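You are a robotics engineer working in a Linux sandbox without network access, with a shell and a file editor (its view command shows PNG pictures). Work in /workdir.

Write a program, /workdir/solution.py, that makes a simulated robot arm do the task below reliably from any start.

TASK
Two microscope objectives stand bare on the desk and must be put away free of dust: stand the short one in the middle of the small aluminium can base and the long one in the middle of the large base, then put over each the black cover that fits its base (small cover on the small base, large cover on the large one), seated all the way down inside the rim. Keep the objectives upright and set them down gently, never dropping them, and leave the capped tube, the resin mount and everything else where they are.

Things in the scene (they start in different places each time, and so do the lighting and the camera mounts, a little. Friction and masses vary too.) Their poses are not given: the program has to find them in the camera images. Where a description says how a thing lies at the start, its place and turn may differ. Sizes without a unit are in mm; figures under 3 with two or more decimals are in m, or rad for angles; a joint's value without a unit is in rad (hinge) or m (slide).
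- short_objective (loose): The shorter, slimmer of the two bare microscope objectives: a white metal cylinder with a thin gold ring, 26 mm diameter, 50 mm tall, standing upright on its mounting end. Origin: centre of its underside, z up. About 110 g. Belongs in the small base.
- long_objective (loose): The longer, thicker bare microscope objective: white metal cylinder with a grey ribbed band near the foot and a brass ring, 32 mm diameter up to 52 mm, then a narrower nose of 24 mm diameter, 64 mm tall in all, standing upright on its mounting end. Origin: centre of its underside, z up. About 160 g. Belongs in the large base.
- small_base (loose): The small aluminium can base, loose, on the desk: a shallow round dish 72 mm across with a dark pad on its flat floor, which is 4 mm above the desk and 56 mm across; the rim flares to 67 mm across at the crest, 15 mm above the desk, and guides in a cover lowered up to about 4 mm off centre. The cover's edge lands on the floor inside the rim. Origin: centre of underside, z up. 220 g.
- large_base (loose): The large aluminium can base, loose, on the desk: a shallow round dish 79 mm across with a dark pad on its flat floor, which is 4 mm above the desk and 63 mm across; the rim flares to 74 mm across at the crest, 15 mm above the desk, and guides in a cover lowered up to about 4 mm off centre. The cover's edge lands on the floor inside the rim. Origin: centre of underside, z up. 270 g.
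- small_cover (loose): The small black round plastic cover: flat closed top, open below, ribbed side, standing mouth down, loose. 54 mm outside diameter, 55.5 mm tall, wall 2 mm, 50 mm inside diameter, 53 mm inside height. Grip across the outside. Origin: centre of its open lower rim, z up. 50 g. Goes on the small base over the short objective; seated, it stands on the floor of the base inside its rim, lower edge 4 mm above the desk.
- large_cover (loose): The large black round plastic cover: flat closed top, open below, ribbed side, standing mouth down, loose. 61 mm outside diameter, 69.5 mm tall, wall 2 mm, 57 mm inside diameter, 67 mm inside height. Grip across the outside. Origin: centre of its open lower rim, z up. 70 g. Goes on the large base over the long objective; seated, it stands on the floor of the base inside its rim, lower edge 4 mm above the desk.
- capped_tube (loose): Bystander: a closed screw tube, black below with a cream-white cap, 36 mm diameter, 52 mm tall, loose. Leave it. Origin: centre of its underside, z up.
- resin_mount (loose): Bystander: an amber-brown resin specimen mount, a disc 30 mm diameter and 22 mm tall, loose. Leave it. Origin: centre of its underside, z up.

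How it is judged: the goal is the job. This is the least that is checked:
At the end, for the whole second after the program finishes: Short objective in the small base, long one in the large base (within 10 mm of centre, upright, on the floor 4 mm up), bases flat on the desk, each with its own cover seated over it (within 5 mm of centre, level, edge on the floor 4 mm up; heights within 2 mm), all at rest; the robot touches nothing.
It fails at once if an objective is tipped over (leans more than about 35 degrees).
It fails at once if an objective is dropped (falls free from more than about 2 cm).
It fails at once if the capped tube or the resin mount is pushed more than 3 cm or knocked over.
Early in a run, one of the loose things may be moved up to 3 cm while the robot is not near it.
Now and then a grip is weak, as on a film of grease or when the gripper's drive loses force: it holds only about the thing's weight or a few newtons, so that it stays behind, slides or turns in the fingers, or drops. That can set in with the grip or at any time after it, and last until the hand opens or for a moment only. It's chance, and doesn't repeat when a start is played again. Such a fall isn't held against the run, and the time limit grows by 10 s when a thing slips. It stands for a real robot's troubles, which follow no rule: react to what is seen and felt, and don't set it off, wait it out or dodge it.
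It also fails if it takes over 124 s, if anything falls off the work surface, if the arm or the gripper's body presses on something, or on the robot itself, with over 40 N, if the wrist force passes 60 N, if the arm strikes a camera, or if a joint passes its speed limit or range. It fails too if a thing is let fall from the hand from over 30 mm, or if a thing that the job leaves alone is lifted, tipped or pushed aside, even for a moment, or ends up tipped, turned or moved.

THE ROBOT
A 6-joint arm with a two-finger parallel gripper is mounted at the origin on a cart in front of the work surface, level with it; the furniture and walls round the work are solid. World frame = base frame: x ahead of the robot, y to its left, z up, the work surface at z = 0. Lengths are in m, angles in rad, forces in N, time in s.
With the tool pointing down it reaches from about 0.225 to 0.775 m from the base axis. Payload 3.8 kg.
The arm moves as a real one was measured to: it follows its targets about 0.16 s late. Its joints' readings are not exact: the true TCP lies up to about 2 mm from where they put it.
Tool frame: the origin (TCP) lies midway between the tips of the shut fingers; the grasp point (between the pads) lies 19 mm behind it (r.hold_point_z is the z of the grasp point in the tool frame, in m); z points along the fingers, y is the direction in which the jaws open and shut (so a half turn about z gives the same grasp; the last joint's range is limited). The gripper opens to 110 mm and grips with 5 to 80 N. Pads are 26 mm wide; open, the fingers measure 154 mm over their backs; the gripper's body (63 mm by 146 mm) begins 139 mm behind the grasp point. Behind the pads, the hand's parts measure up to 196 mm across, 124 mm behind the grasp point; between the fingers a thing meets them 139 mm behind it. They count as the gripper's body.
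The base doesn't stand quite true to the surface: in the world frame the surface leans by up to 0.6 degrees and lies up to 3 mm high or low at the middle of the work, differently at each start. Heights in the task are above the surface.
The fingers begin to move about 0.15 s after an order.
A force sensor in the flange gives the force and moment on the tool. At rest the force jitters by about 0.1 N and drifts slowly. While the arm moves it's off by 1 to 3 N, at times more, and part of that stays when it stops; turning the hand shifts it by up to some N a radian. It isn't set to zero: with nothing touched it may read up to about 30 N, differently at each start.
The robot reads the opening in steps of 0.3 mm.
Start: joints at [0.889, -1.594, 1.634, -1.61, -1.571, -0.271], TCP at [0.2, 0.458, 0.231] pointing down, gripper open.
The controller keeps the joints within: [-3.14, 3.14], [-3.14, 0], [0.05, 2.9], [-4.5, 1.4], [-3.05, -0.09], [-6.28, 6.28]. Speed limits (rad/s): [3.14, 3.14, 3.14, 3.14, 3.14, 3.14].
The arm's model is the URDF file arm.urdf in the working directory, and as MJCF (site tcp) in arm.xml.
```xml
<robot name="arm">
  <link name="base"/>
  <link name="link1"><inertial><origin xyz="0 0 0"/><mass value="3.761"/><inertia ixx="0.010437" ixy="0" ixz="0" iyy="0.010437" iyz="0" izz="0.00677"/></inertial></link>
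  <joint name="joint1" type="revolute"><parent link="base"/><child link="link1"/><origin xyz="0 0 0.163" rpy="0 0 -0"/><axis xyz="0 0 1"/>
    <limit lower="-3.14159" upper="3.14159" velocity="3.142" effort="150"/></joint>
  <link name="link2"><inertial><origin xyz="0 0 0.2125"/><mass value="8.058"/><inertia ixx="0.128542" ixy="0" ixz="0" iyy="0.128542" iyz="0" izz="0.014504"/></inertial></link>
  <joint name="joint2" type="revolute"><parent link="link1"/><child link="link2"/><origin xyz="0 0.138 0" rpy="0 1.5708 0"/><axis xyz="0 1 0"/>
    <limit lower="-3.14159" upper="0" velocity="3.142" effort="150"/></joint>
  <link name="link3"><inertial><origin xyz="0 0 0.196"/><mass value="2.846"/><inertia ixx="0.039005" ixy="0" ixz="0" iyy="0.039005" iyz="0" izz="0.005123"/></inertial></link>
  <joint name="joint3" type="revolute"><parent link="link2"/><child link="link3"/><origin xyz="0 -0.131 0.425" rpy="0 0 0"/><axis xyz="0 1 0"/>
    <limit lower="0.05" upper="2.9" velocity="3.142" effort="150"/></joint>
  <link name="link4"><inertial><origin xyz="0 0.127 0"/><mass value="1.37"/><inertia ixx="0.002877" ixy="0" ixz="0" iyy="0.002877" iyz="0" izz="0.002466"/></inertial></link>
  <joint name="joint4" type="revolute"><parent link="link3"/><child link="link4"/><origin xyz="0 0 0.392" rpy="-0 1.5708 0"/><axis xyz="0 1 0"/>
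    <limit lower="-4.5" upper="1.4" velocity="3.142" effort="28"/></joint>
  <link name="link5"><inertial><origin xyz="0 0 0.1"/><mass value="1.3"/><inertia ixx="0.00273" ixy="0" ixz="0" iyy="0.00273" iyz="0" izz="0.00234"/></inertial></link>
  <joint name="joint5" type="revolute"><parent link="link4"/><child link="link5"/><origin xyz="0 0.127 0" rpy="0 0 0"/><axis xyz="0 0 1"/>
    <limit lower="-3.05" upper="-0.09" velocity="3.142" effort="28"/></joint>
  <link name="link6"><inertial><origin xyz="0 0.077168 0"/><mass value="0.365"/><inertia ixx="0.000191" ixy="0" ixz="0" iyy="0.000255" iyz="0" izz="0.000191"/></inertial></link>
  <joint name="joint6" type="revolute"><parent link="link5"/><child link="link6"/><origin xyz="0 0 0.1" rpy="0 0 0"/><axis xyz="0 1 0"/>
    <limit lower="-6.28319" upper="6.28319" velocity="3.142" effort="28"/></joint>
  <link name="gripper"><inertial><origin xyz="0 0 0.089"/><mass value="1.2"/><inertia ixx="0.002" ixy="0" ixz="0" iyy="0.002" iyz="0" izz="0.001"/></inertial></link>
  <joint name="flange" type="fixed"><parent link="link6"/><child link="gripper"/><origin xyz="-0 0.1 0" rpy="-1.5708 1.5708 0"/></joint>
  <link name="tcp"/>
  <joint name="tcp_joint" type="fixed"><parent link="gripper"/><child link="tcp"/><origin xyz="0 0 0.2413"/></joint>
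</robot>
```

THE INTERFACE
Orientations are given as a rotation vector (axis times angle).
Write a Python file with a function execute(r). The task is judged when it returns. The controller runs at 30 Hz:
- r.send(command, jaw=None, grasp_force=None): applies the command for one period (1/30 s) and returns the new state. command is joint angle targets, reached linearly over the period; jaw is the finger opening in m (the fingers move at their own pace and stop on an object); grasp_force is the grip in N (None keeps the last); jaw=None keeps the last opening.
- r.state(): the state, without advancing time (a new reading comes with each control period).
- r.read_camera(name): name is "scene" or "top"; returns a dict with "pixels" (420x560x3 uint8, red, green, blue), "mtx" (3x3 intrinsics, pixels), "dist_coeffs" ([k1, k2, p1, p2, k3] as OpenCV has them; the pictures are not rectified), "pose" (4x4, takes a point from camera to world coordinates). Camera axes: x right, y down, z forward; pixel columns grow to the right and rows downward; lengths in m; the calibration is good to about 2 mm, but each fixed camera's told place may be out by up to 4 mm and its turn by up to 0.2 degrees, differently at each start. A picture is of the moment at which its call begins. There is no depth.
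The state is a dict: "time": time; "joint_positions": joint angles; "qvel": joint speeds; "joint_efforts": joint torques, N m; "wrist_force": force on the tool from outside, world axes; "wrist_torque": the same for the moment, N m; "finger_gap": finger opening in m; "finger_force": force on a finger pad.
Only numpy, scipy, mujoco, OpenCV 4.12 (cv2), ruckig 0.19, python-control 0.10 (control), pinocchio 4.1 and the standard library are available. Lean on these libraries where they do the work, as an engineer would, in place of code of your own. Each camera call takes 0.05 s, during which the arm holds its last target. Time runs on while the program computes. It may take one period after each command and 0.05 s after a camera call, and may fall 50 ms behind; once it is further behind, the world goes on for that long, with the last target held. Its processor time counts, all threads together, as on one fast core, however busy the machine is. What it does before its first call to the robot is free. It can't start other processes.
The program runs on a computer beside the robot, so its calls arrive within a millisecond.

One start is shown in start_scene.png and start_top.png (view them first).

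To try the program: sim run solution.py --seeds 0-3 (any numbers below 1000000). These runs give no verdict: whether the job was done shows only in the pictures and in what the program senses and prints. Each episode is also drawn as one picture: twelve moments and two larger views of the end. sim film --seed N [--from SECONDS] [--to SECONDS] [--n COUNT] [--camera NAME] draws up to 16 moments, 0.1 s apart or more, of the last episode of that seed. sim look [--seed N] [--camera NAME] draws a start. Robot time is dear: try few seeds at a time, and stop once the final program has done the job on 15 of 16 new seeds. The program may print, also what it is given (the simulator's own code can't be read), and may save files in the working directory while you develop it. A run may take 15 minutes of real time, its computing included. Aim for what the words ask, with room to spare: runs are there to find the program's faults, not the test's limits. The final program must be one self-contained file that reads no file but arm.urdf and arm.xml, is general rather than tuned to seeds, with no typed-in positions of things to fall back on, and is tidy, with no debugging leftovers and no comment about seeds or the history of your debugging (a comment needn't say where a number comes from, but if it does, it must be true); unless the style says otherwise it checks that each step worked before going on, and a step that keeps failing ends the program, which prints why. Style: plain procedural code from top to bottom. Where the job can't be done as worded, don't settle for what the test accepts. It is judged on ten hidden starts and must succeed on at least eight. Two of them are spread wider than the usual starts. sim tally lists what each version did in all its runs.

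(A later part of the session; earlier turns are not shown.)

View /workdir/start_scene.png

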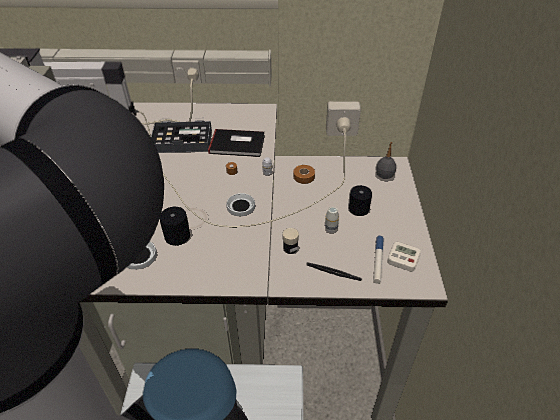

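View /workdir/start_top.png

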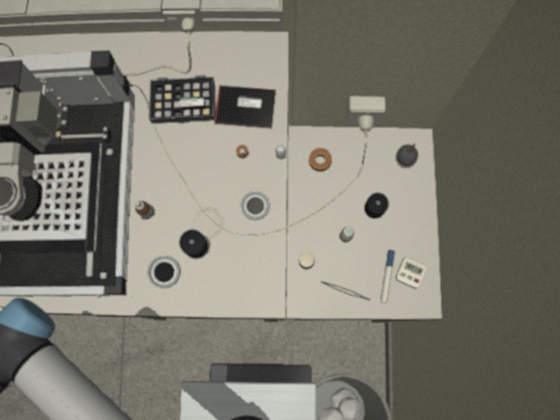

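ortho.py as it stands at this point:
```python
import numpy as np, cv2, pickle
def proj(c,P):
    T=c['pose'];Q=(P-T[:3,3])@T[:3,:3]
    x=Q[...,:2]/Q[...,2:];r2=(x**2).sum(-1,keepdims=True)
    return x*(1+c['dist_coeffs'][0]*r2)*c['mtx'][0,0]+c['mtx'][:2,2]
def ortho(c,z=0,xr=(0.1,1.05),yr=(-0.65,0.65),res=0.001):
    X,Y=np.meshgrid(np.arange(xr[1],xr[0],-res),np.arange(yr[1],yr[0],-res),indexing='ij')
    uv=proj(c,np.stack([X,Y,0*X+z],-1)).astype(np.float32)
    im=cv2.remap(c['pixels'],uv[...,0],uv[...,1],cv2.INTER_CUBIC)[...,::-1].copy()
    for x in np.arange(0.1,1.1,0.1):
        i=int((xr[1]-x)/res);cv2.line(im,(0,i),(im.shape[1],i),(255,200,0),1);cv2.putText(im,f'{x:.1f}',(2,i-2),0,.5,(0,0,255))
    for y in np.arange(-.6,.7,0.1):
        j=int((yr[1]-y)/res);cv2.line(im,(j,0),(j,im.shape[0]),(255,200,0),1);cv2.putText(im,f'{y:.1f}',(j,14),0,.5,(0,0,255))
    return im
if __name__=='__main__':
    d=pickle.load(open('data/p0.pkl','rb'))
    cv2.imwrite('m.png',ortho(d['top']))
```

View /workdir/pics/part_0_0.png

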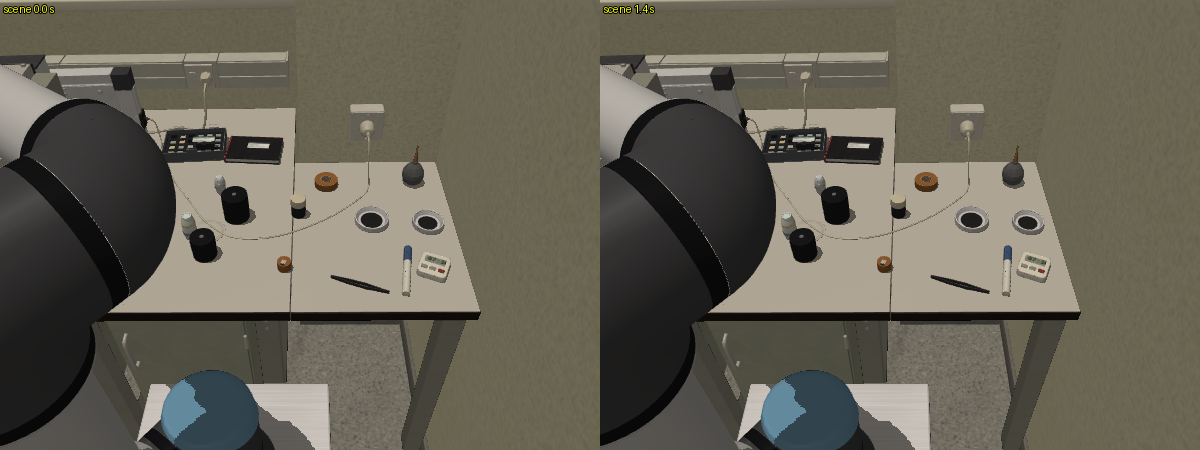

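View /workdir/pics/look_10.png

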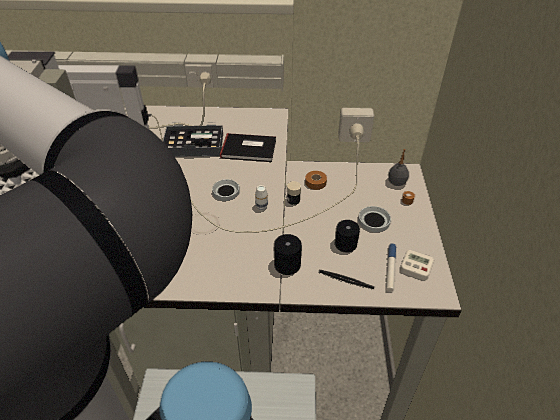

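```bash
cd /workdir; cat > core.py <<'E'
import numpy as np, mujoco, pickle, os, glob
from scipy.spatial.transform import Rotation as Rot
M=mujoco.MjModel.from_xml_path('arm.xml');D=mujoco.MjData(M)
def fk(q):
    D.qpos[:]=q;mujoco.mj_kinematics(M,D);return D.site_xpos[0].copy(),D.site_xmat[0].reshape(3,3).copy()
def ik(p,R,q):
    q=np.array(q,float);J=np.zeros((6,6))
    for _ in range(50):
        a,B=fk(q);e=np.r_[p-a,Rot.from_matrix(R@B.T).as_rotvec()]
        if abs(e).max()<1e-6:break
        mujoco.mj_comPos(M,D);mujoco.mj_jacSite(M,D,J[:3],J[3:],0)
        d=np.linalg.solve(J,e);q+=d*min(1,.4/abs(d).max())
    return q
def down(yaw):
    c,s=np.cos(yaw),np.sin(yaw)   # jaw axis at angle yaw
    return np.array([[-s,c,0],[c,s,0],[0,0,-1.]])
def jmove(r,q0,q1,T,log=None,**k):
    n=int(T*30)
    for i in range(1,n+1):
        t=i/n;s=r.send(q0+(q1-q0)*t**3*(10-15*t+6*t*t),**k)
        if log is not None:log.append(s)
    return q1
def hold(r,q,T,log=None,**k):
    return jmove(r,q,q,T,log,**k)
E
python3 -c "
from core import *
q=np.array([0.889, -1.594, 1.634, -1.61, -1.571, -0.271]);print(fk(q))
for p in [(0.2,0.55,.23),(.17,.62,.2),(.12,.6,.2),(0.1,.5,.2)]: print(ik(np.array(p),fk(q)[1],q))
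"
cat core.py - > probe1.py <<'E'
def execute(r):
    q=r.state()['joint_positions'];R=fk(q)[1];out=[]
    for p in [(0.18,0.56,.22),(.15,.64,.2),(.08,.58,.2)]:
        q=jmove(r,q,ik(np.array(p),R,q),1.2);hold(r,q,.3)
        out.append({n:r.read_camera(n) for n in('scene','top')})
    pickle.dump(out,open('data/p1.pkl','wb'))
E
sim run probe1.py --seeds 1; python3 -c "
import pickle,cv2,numpy as np
o=pickle.load(open('data/p1.pkl','rb'))
cv2.imwrite('m.png',np.vstack([np.hstack([d[n]['pixels'][...,::-1] for d in o]) for n in('scene','top')]))"
```

View /workdir/m.png

```text
(array([0.1994792 , 0.45829975, 0.23082812]), array([[-3.99342678e-01, -9.16801670e-01, -3.51692956e-04],
       [-9.16801363e-01,  3.99342832e-01, -7.50891208e-04],
       [ 8.28864375e-04,  2.25696757e-05, -9.99999656e-01]]))
[ 0.9910789  -1.38601002  1.40994346 -1.59391688 -1.57091704 -0.16892113]
[ 1.09322315 -1.2406854   1.30109985 -1.63038985 -1.57083278 -0.06677692]
[ 1.15260625 -1.31701878  1.40130999 -1.6542659  -1.57078356 -0.00739384]
[ 1.10749752 -1.56363512  1.68280706 -1.6891469  -1.57082095 -0.05250255]
seed 1: ran (6.1 s)
  peaks (forces smoothed over 0.04 s; joint_speed as a share of its limit): {'wrist_N': 0.61, 'joint_speed': 0.11}
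seed 1 drawn, picture: /workdir/pics/film_2_1.png
1 run
```

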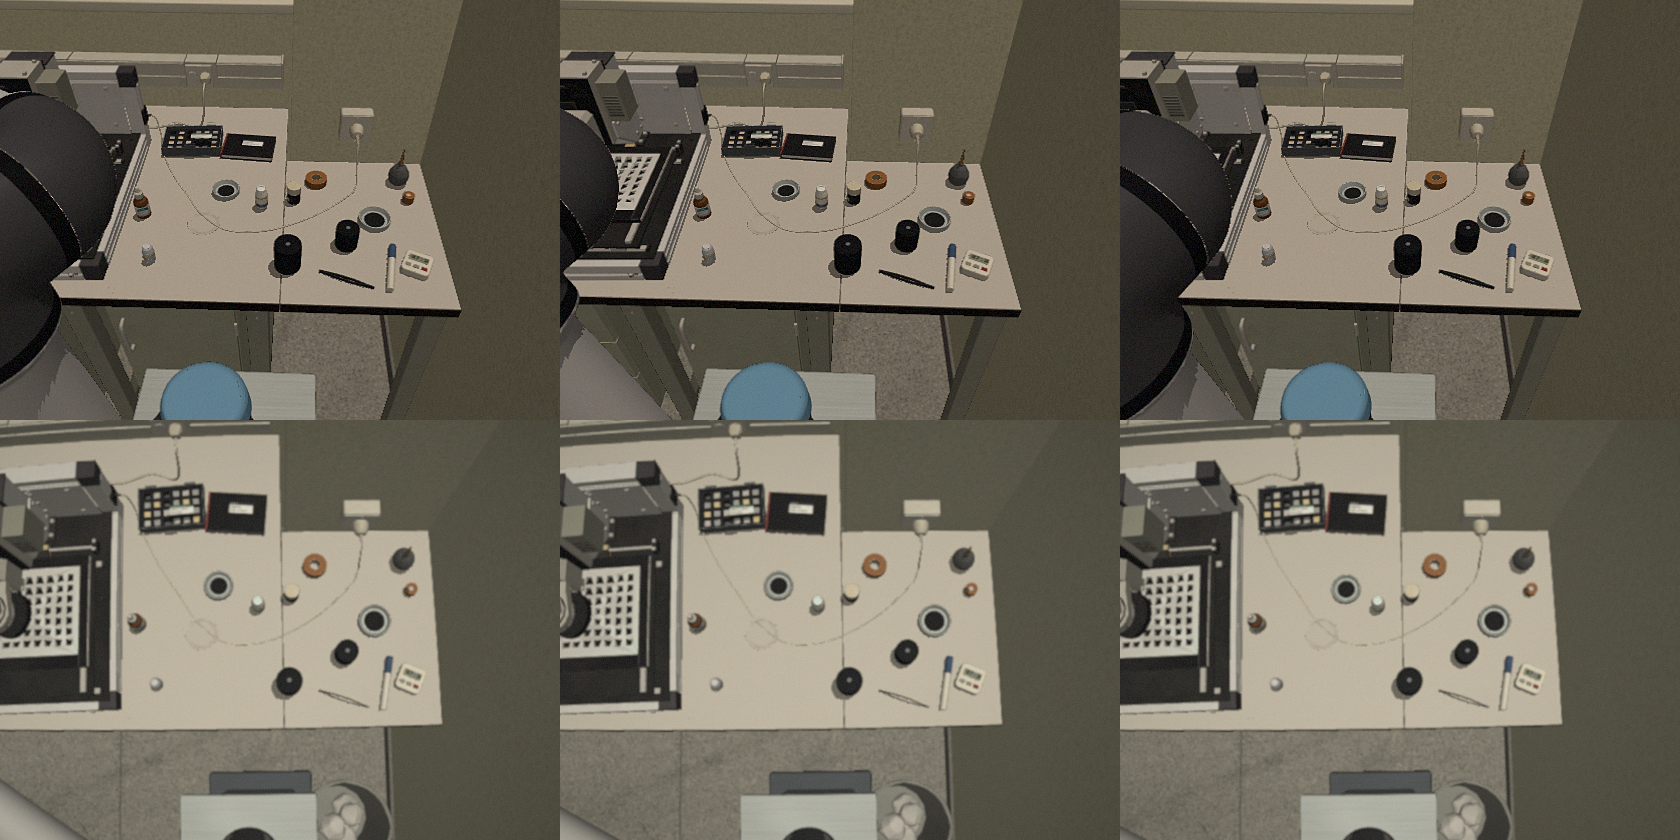

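```bash
cd /workdir; cat core.py - > probe2.py <<'E'
def execute(r):
    q=r.state()['joint_positions'];R=fk(q)[1]
    q=jmove(r,q,ik(np.array((.18,.57,.22)),R,q),.7);hold(r,q,.2)
    out={n:[r.read_camera(n) for i in range(3)] for n in('scene','top')}
    k=int(out['top'][0]['mtx'][0,2]*1e4)
    pickle.dump(out,open(f'data/v_{k}.pkl','wb'));print(k)
E
sim run probe2.py --seeds 0-23 | grep -v -e peaks -e printed -e drawn | paste - -
```

```text
seed 0: ran (2.5 s)	    2876735
seed 1: ran (2.5 s)	    2876735
seed 2: ran (2.5 s)	    2876735
seed 3: ran (2.5 s)	    2876735
seed 4: ran (2.5 s)	    2876735
seed 5: ran (2.5 s)	    2876735
seed 6: ran (2.5 s)	    2876735
seed 7: ran (2.5 s)	    2876735
seed 8: ran (2.5 s)	    2876735
seed 9: ran (2.5 s)	    2876735
seed 10: ran (2.5 s)	    2876735
seed 11: ran (2.5 s)	    2876735
seed 12: ran (2.5 s)	    2876735
seed 13: ran (2.5 s)	    2876735
seed 14: ran (2.5 s)	    2876735
seed 15: ran (2.5 s)	    2876735
seed 16: ran (2.5 s)	    2876735
seed 17: ran (2.5 s)	    2876735
seed 18: ran (2.5 s)	    2876735
seed 19: ran (2.5 s)	    2876735
seed 20: ran (2.5 s)	    2876735
seed 21: ran (2.5 s)	    2876735
seed 22: ran (2.5 s)	    2876735
seed 23: ran (2.5 s)	    2876735
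24 run
```

```bash
cd /workdir; mv data/v_2876735.pkl data/s23.pkl; sed -i "s/k=int(.*/k=int(abs(out['top'][0]['pose'][0,3])*1e8)/" probe2.py; sim run probe2.py --seeds 0-17 | grep -v -e peaks -e printed -e drawn | paste - - | awk '/ran/{sub(":","",$2); system("mv data/v_"$NF".pkl data/s"$2".pkl")}'; ls data
cat > crop.py <<'E'
import pickle,cv2,numpy as np
def L(s): return pickle.load(open(f'data/s{s}.pkl','rb'))
rows=[]
for s in (0,2,6):
    d=L(s);print(d['top'][0]['pose'][:3,3],d['scene'][0]['pose'][:3,3],[np.std(d[n][0]['pixels']*1.-d[n][1]['pixels'])/1.414 for n in d])
    rows.append(np.hstack([cv2.resize(d[n][0]['pixels'][130:300,120:440,::-1],None,fx=3,fy=3,interpolation=cv2.INTER_CUBIC) for n in d]))
cv2.imwrite('m.png',np.vstack(rows))
E
python3 crop.py
```

View /workdir/m.png

```text
p0.pkl
p1.pkl
s0.pkl
s1.pkl
s10.pkl
s11.pkl
s12.pkl
s13.pkl
s14.pkl
s15.pkl
s16.pkl
s17.pkl
s2.pkl
s23.pkl
s3.pkl
s4.pkl
s5.pkl
s6.pkl
s7.pkl
s8.pkl
s9.pkl
[ 0.26649886 -0.08094398  1.32344654] [-0.29503157 -0.13541657  0.82818242] [np.float64(3.205110320685529), np.float64(1.914307511696774)]
[ 0.25067375 -0.10091535  1.34325762] [-0.30066907 -0.13851065  0.83379516] [np.float64(3.5303650305958776), np.float64(1.927328205136629)]
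[ 0.26235246 -0.10754421  1.3484707 ] [-0.27181663 -0.10610669  0.85937355] [np.float64(3.571176432931632), np.float64(2.0744304267505744)]
```

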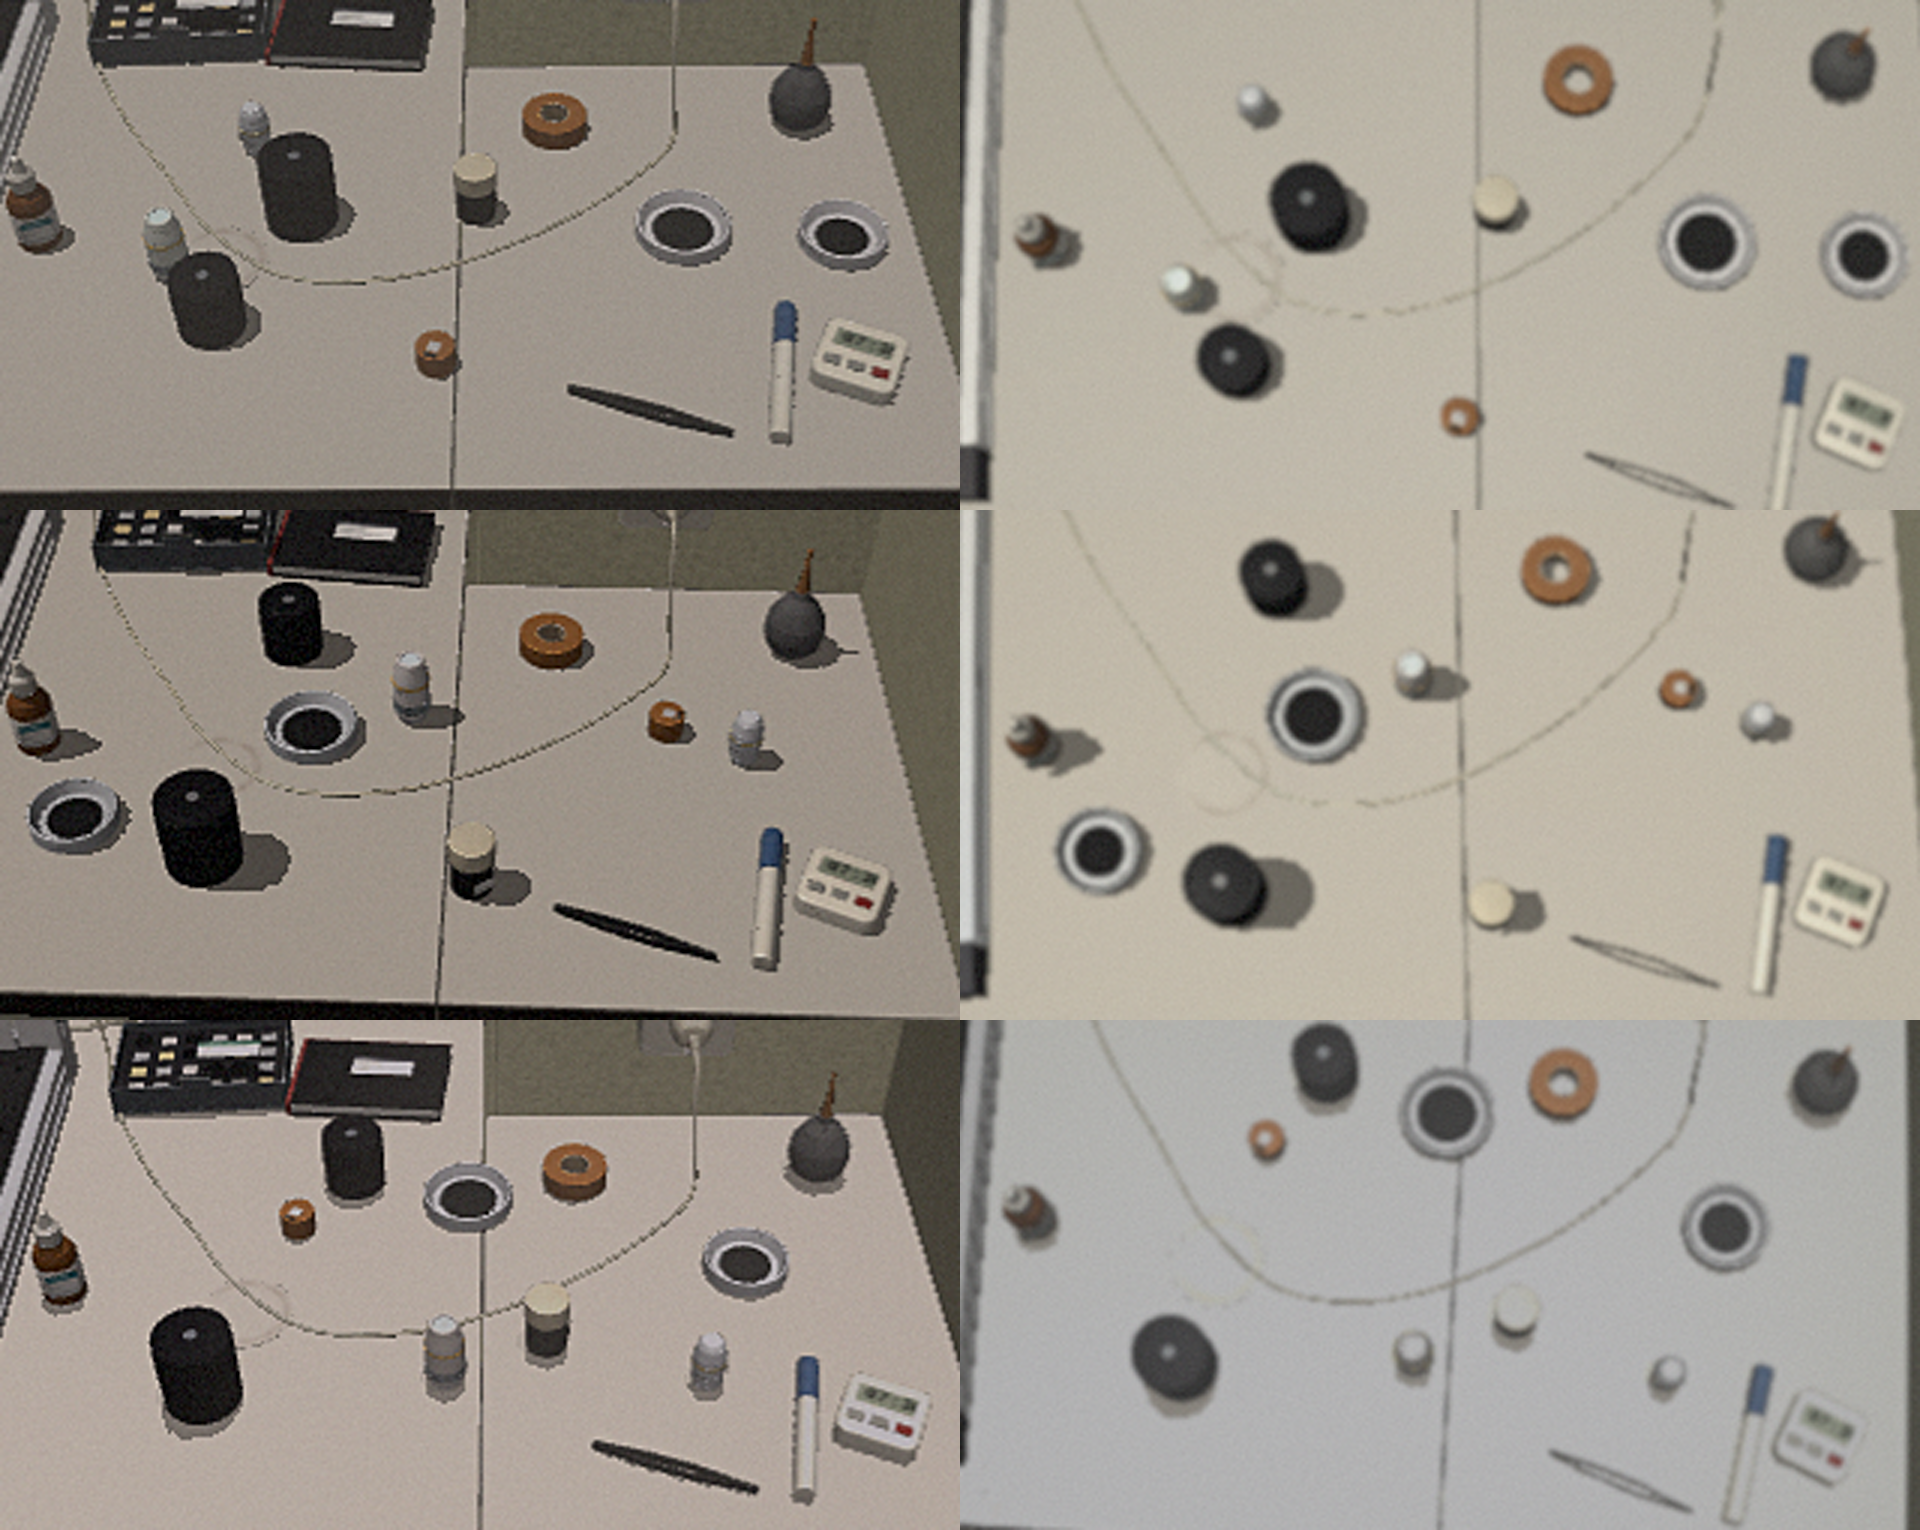

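```bash
cd /workdir; cat > chroma.py <<'E'
import pickle,cv2,numpy as np,sys
from ortho import proj
def L(s): return pickle.load(open(f'data/s{s}.pkl','rb'))
rows=[]
for s in map(int,sys.argv[1:]):
    d=L(s);row=[]
    for n in d:
        im=np.mean([c['pixels'] for c in d[n]],0).astype(np.float32)
        X,Y=np.meshgrid(np.arange(.35,.75,.01),np.arange(-.4,.25,.01))
        uv=proj(d[n][0],np.stack([X,Y,0*X],-1)).round().astype(int)
        bg=np.median(im[uv[...,1],uv[...,0]].reshape(-1,3),0);print(s,n,bg)
        N=im/bg;ch=(N[...,2]-N[...,0])/(N.mean(-1)+.2)
        a=np.clip(128+ch*700,0,255).astype(np.uint8)
        row+= [cv2.cvtColor(a,cv2.COLOR_GRAY2BGR)[130:300,120:440],np.clip(N*170,0,255).astype(np.uint8)[130:300,120:440,::-1]]
    rows.append(np.hstack(row))
cv2.imwrite('m.png',cv2.resize(np.vstack(rows),None,fx=1.5,fy=1.5))
E
python3 chroma.py 0 3 4 6 8 9 11
```

View /workdir/m.png

```text
0 scene [157.33333 148.66667 139.     ]
0 top [186. 180. 166.]
3 scene [156.66667 147.66667 138.33333]
3 top [192.33333 185.66667 174.     ]
4 scene [175.33333 166.      152.33333]
4 top [196.66667 200.66667 193.     ]
6 scene [180.      167.66667 159.     ]
6 top [177.66667 177.66667 176.66667]
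8 scene [184.      170.33333 150.33333]
8 top [197.      204.33333 186.     ]
9 scene [190.66667 178.66667 167.66667]
9 top [202.66667 203.33333 187.     ]
11 scene [137.33333  127.666664 118.666664]
11 top [180.33333 173.66667 161.     ]
```

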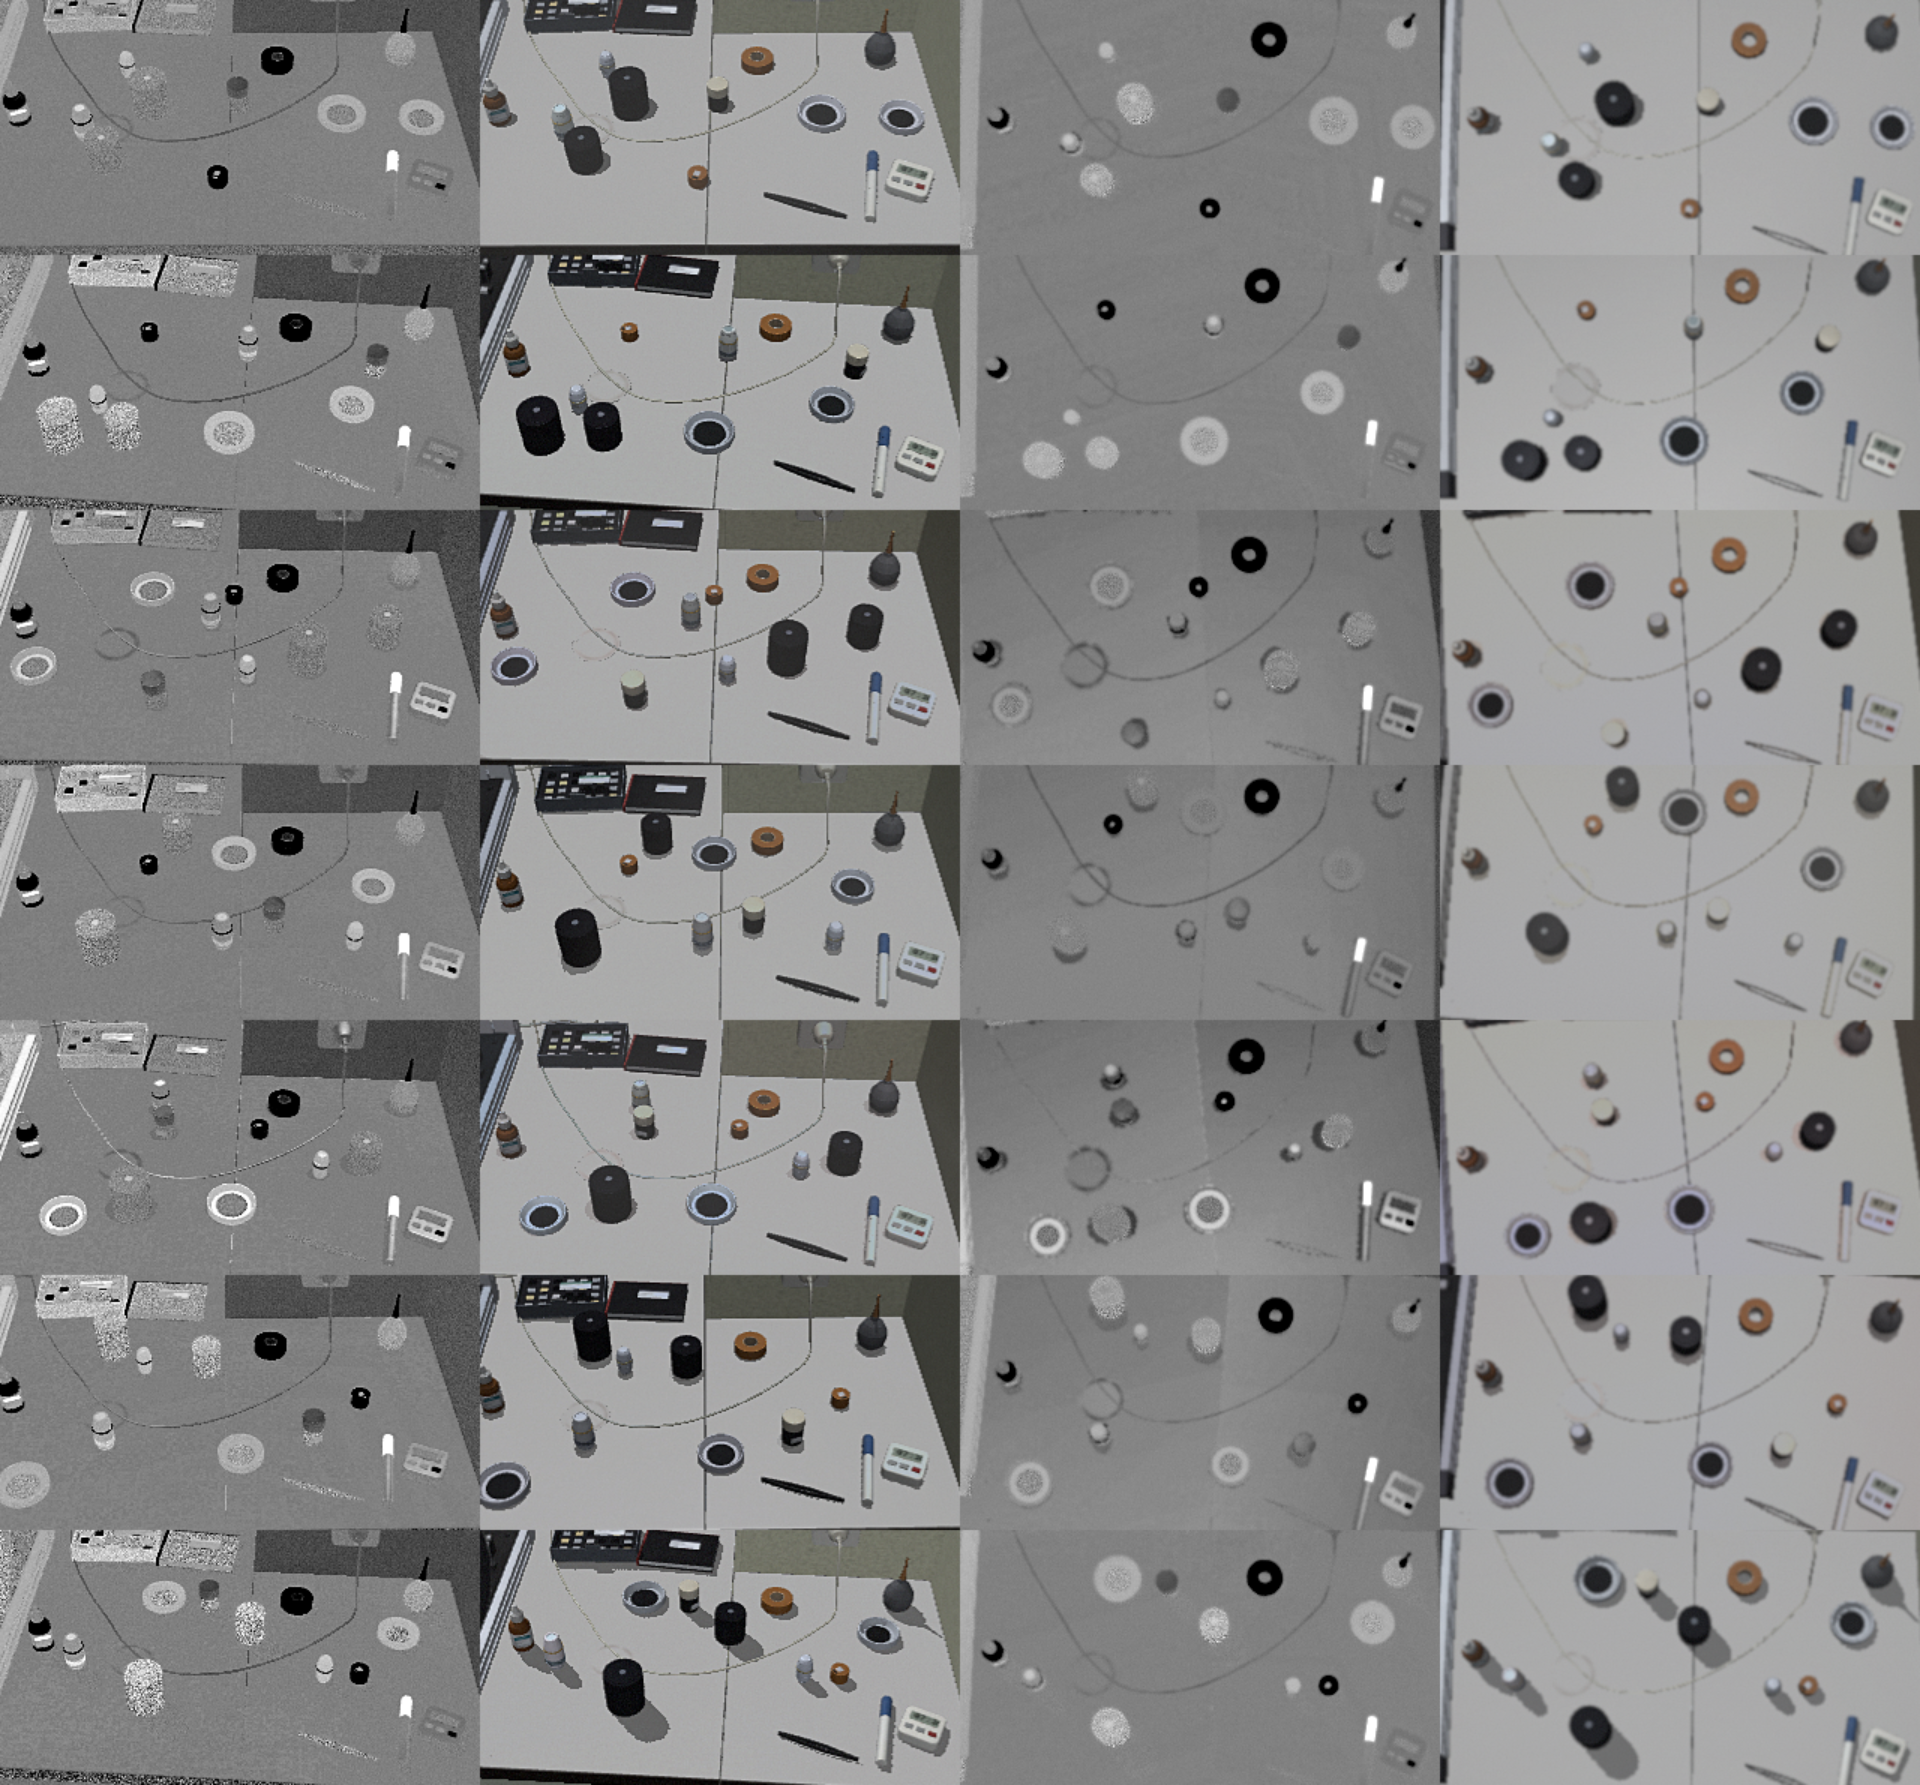

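```bash
cd /workdir; cat > zoom.py <<'E'
import pickle,cv2,numpy as np,sys
def L(s): return pickle.load(open(f'data/s{s}.pkl','rb'))
rows=[]
for s,P in {0:[(205,172),(175,212),(348,205),(189,230),(217,165),(193,226),(369,211),(211,250)],2:[(369,206),(257,189),(224,202),(186,236),(386,200),(271,184),(237,198),(208,254)],6:[(356,244),(268,240),(276,189),(185,245),(356,247),(271,241),(282,161),(191,242)]}.items():
    d=L(s)
    for k,n in enumerate(d):
        im=np.mean([c['pixels'] for c in d[n]],0)[...,::-1]
        rows.append(np.hstack([cv2.resize(np.clip(im[v-20:v+20,u-20:u+20]*1.2,0,255),None,fx=10,fy=10,interpolation=0) for u,v in P[4*k:4*k+4]]))
cv2.imwrite('m.png',np.vstack(rows[:5]))
E
python3 zoom.py
```

View /workdir/m.png

```text
[ WARN:0@0.170] global loadsave.cpp:1063 imwrite_ Unsupported depth image for selected encoder is fallbacked to CV_8U.
```

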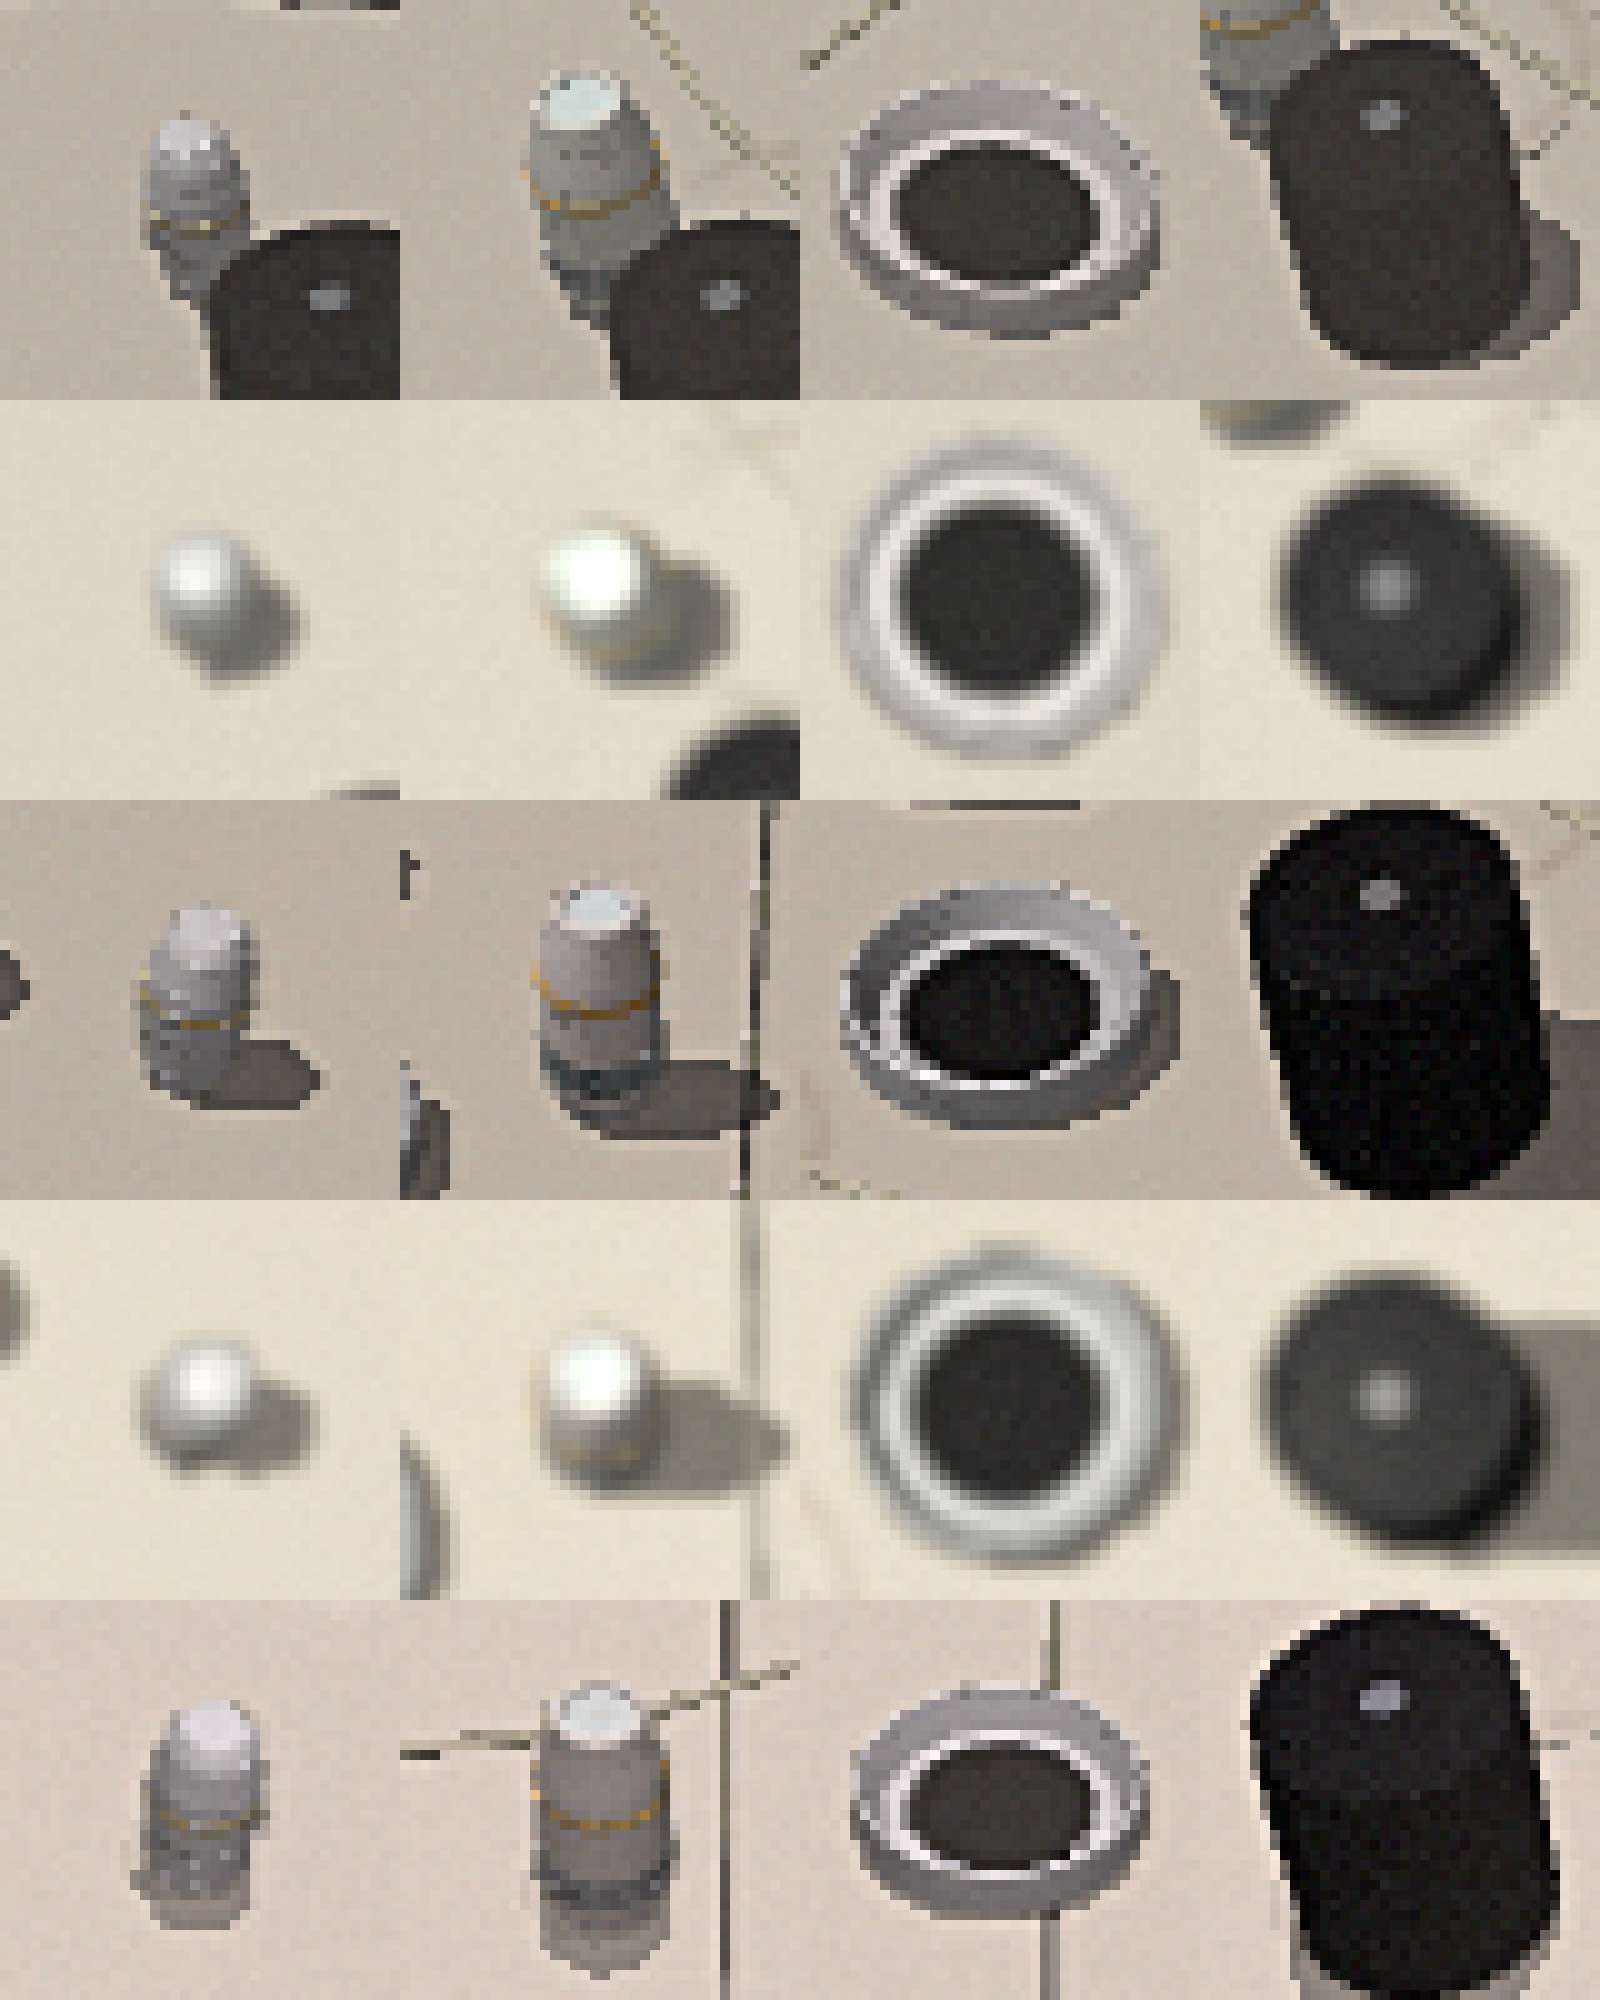

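```bash
cd /workdir; cat > vis.py <<'E'
import cv2, numpy as np
MM=1e-3
DESK=(0.31,0.79,-0.46,0.30)
def project(cam,P):
    Q=(P-cam['pos'])@cam['rot']
    x=Q[...,:2]/Q[...,2:]
    return x*(cam['f']*(1+cam['k1']*(x[...,:1]**2+x[...,1:]**2)))+cam['c']
def sample(img,uv):
    flat=uv.reshape(-1,2).astype(np.float32);n=len(flat)
    flat=np.vstack([flat,np.zeros((-n%512,2),np.float32)]).reshape(-1,512,2)
    return cv2.remap(img,flat,None,cv2.INTER_LINEAR,borderMode=cv2.BORDER_REPLICATE).ravel()[:n].reshape(uv.shape[:-1])
def grid(x0,x1,y0,y1,step):
    return np.stack(np.meshgrid(np.arange(x0,x1+step/2,step),np.arange(y0,y1+step/2,step),indexing='ij'),-1)
def lift(xy,z):
    return np.concatenate([xy,np.broadcast_to(z,xy.shape[:-1])[...,None]],-1)
def make_view(frames):
    f=frames[0]
    cam=dict(pos=f['pose'][:3,3],rot=f['pose'][:3,:3],f=np.diag(f['mtx'])[:2],c=f['mtx'][:2,2],k1=f['dist_coeffs'][0])
    rgb=np.mean([f['pixels'] for f in frames],0,dtype=np.float32)
    uv=project(cam,lift(grid(*DESK,0.012),0.)).reshape(-1,2).round().astype(int)
    col=rgb[uv[:,1],uv[:,0]]
    def basis(u,v):
        u,v=np.clip(u,uv[:,0].min(),uv[:,0].max())/280-1,np.clip(v,uv[:,1].min(),uv[:,1].max())/210-1
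        return np.stack([np.ones_like(u),u,v,u*u,u*v,v*v],-1)
    A=basis(*uv.T);fit=np.median(col,0)
    for tol in (.15,.06,.04):
        ok=np.abs(col/fit-1).max(1)<tol
        k=np.linalg.lstsq(A[ok],col[ok],rcond=None)[0];fit=A@k
    h,w=rgb.shape[:2]
    rel=rgb/cv2.resize((basis(*np.meshgrid(np.arange(5,w,10),np.arange(5,h,10)))@k).astype(np.float32),(w,h))
    lum=rel.mean(2)
    return dict(cam=cam,lum=lum,blue=(rel[...,2]-rel[...,0])/(lum+.2),rel=rel)
def arc(r,z,a0=0,a1=360,n=16):
    a=np.radians(a0+(a1-a0)*(np.arange(n)+.5)/n)
    return np.c_[r*np.cos(a),r*np.sin(a),np.full(n,z)]*MM
def posts(r,z0,z1,n=5):
    return np.vstack([arc(r,z,0,360,2) for z in np.linspace(z0,z1,n)])
def spots(cam,xy,z,pts):
    a=cam['pos'][:2]-xy;a/=np.linalg.norm(a,axis=-1,keepdims=True)
    ax,ay=a[...,:1],a[...,1:]
    return project(cam,np.stack([xy[...,:1]+ax*pts[:,0]-ay*pts[:,1],xy[...,1:]+ay*pts[:,0]+ax*pts[:,1],0*ax+np.asarray(z)[...,None]+pts[:,2]],-1))
E
cat > t1.py <<'E'
from vis import *
import pickle
from scipy.ndimage import maximum_filter
S=list(range(18))+[23]
def V(s):
    d=pickle.load(open(f'data/s{s}.pkl','rb'));return {n:make_view(d[n]) for n in d}
def sc(v,f,xy,a,b): return np.tanh(sample(v[f],spots(v['cam'],xy,0,a))-sample(v[f],spots(v['cam'],xy,0,b))).mean(-1)
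def peaks(s,G,n):
    m=(maximum_filter(s,13)==s);i=np.argsort(-s[m])[:n];return G[m][i],s[m][i]
if __name__=='__main__':
  G=grid(*DESK,.003);acc=[];prof=[]
  for s in S:
    v=V(s);t=v['top']
    P,q=peaks(sc(t,'lum',G,arc(26,4),arc(18,4))+sc(t,'lum',G,arc(26,4),arc(32,12))*.5,G,3)
    for p in P[:2]:
        g=grid(-.004,.004,-.004,.004,.0003).reshape(-1,2)+p;p=g[sc(t,'lum',g,arc(26,4,n=32),arc(19,4,n=32)).argmax()]
        R=np.arange(15,45,.25);pr=np.array([sample(t['lum'],spots(t['cam'],p,0,arc(r,4))).mean() for r in R])
        print(s,p.round(3),q.round(2),R[np.gradient(pr).argmax()],R[np.argmax(pr>(pr.max()+pr[0])/2)],pr[0].round(2),pr.max().round(2))
E
python3 t1.py
```

```text
0 [ 0.555 -0.404] [0.67 0.49 0.31] 20.5 20.75 0.21 1.05
0 [ 0.567 -0.274] [0.67 0.49 0.31] 24.5 24.5 0.22 1.05
1 [0.651 0.073] [0.59 0.51 0.29] 21.0 21.25 0.21 1.0
1 [ 0.555 -0.307] [0.59 0.51 0.29] 24.5 24.5 0.21 0.98
2 [0.475 0.215] [0.75 0.5  0.29] 20.5 20.75 0.18 1.03
2 [0.585 0.036] [0.75 0.5  0.29] 24.25 24.5 0.2 0.97
3 [ 0.518 -0.266] [0.68 0.51 0.32] 21.25 21.25 0.2 1.01
3 [ 0.441 -0.073] [0.68 0.51 0.32] 25.25 24.5 0.2 0.99
4 [0.473 0.232] [0.61 0.49 0.29] 20.25 21.0 0.18 1.0
4 [0.662 0.063] [0.61 0.49 0.29] 23.75 24.5 0.19 0.98
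5 [ 0.62  -0.078] [0.65 0.55 0.32] 20.5 20.75 0.18 0.98
5 [ 0.514 -0.256] [0.65 0.55 0.32] 24.0 24.25 0.19 0.98
6 [ 0.587 -0.312] [0.53 0.37 0.25] 20.75 21.5 0.37 1.01
6 [ 0.673 -0.074] [0.53 0.37 0.25] 25.0 25.0 0.36 0.96
7 [0.662 0.05 ] [0.67 0.52 0.32] 20.25 21.0 0.17 1.0
7 [ 0.504 -0.199] [0.67 0.52 0.32] 24.25 24.5 0.18 0.99
8 [0.429 0.181] [0.63 0.5  0.29] 21.25 21.0 0.19 1.0
8 [ 0.448 -0.084] [0.63 0.5  0.29] 24.0 24.5 0.2 0.99
9 [ 0.447 -0.11 ] [0.66 0.51 0.27] 20.25 21.0 0.19 1.0
9 [0.392 0.214] [0.66 0.51 0.27] 24.0 24.25 0.2 0.97
10 [ 0.477 -0.246] [0.68 0.41 0.26] 21.25 21.0 0.31 1.05
10 [0.578 0.047] [0.68 0.41 0.26] 24.75 24.5 0.36 1.0
11 [ 0.62  -0.349] [0.59 0.48 0.28] 20.5 20.5 0.2 0.94
11 [0.689 0.073] [0.59 0.48 0.28] 24.0 24.0 0.21 0.89
12 [ 0.552 -0.296] [0.66 0.5  0.36] 20.5 21.0 0.16 1.0
12 [0.429 0.055] [0.66 0.5  0.36] 24.25 24.5 0.17 0.99
13 [ 0.683 -0.064] [0.68 0.5  0.24] 21.25 21.0 0.33 1.04
13 [ 0.48  -0.256] [0.68 0.5  0.24] 25.0 24.75 0.34 1.1
14 [ 0.494 -0.187] [0.67 0.48 0.28] 20.5 21.0 0.19 1.0
14 [0.664 0.078] [0.67 0.48 0.28] 24.25 24.5 0.2 0.98
15 [0.423 0.053] [0.55 0.39 0.29] 21.25 21.5 0.36 1.0
15 [ 0.475 -0.136] [0.55 0.39 0.29] 25.0 25.0 0.37 0.99
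16 [ 0.609 -0.033] [0.64 0.5  0.28] 21.25 21.0 0.18 1.0
16 [0.414 0.175] [0.64 0.5  0.28] 24.25 24.5 0.19 0.98
17 [0.664 0.082] [0.61 0.46 0.27] 21.5 21.0 0.35 1.0
17 [0.43  0.225] [0.61 0.46 0.27] 24.5 24.5 0.34 0.99
23 [0.648 0.021] [0.56 0.42 0.29] 21.0 21.0 0.2 0.94
23 [0.421 0.132] [0.56 0.42 0.29] 24.0 24.5 0.2 0.89
```

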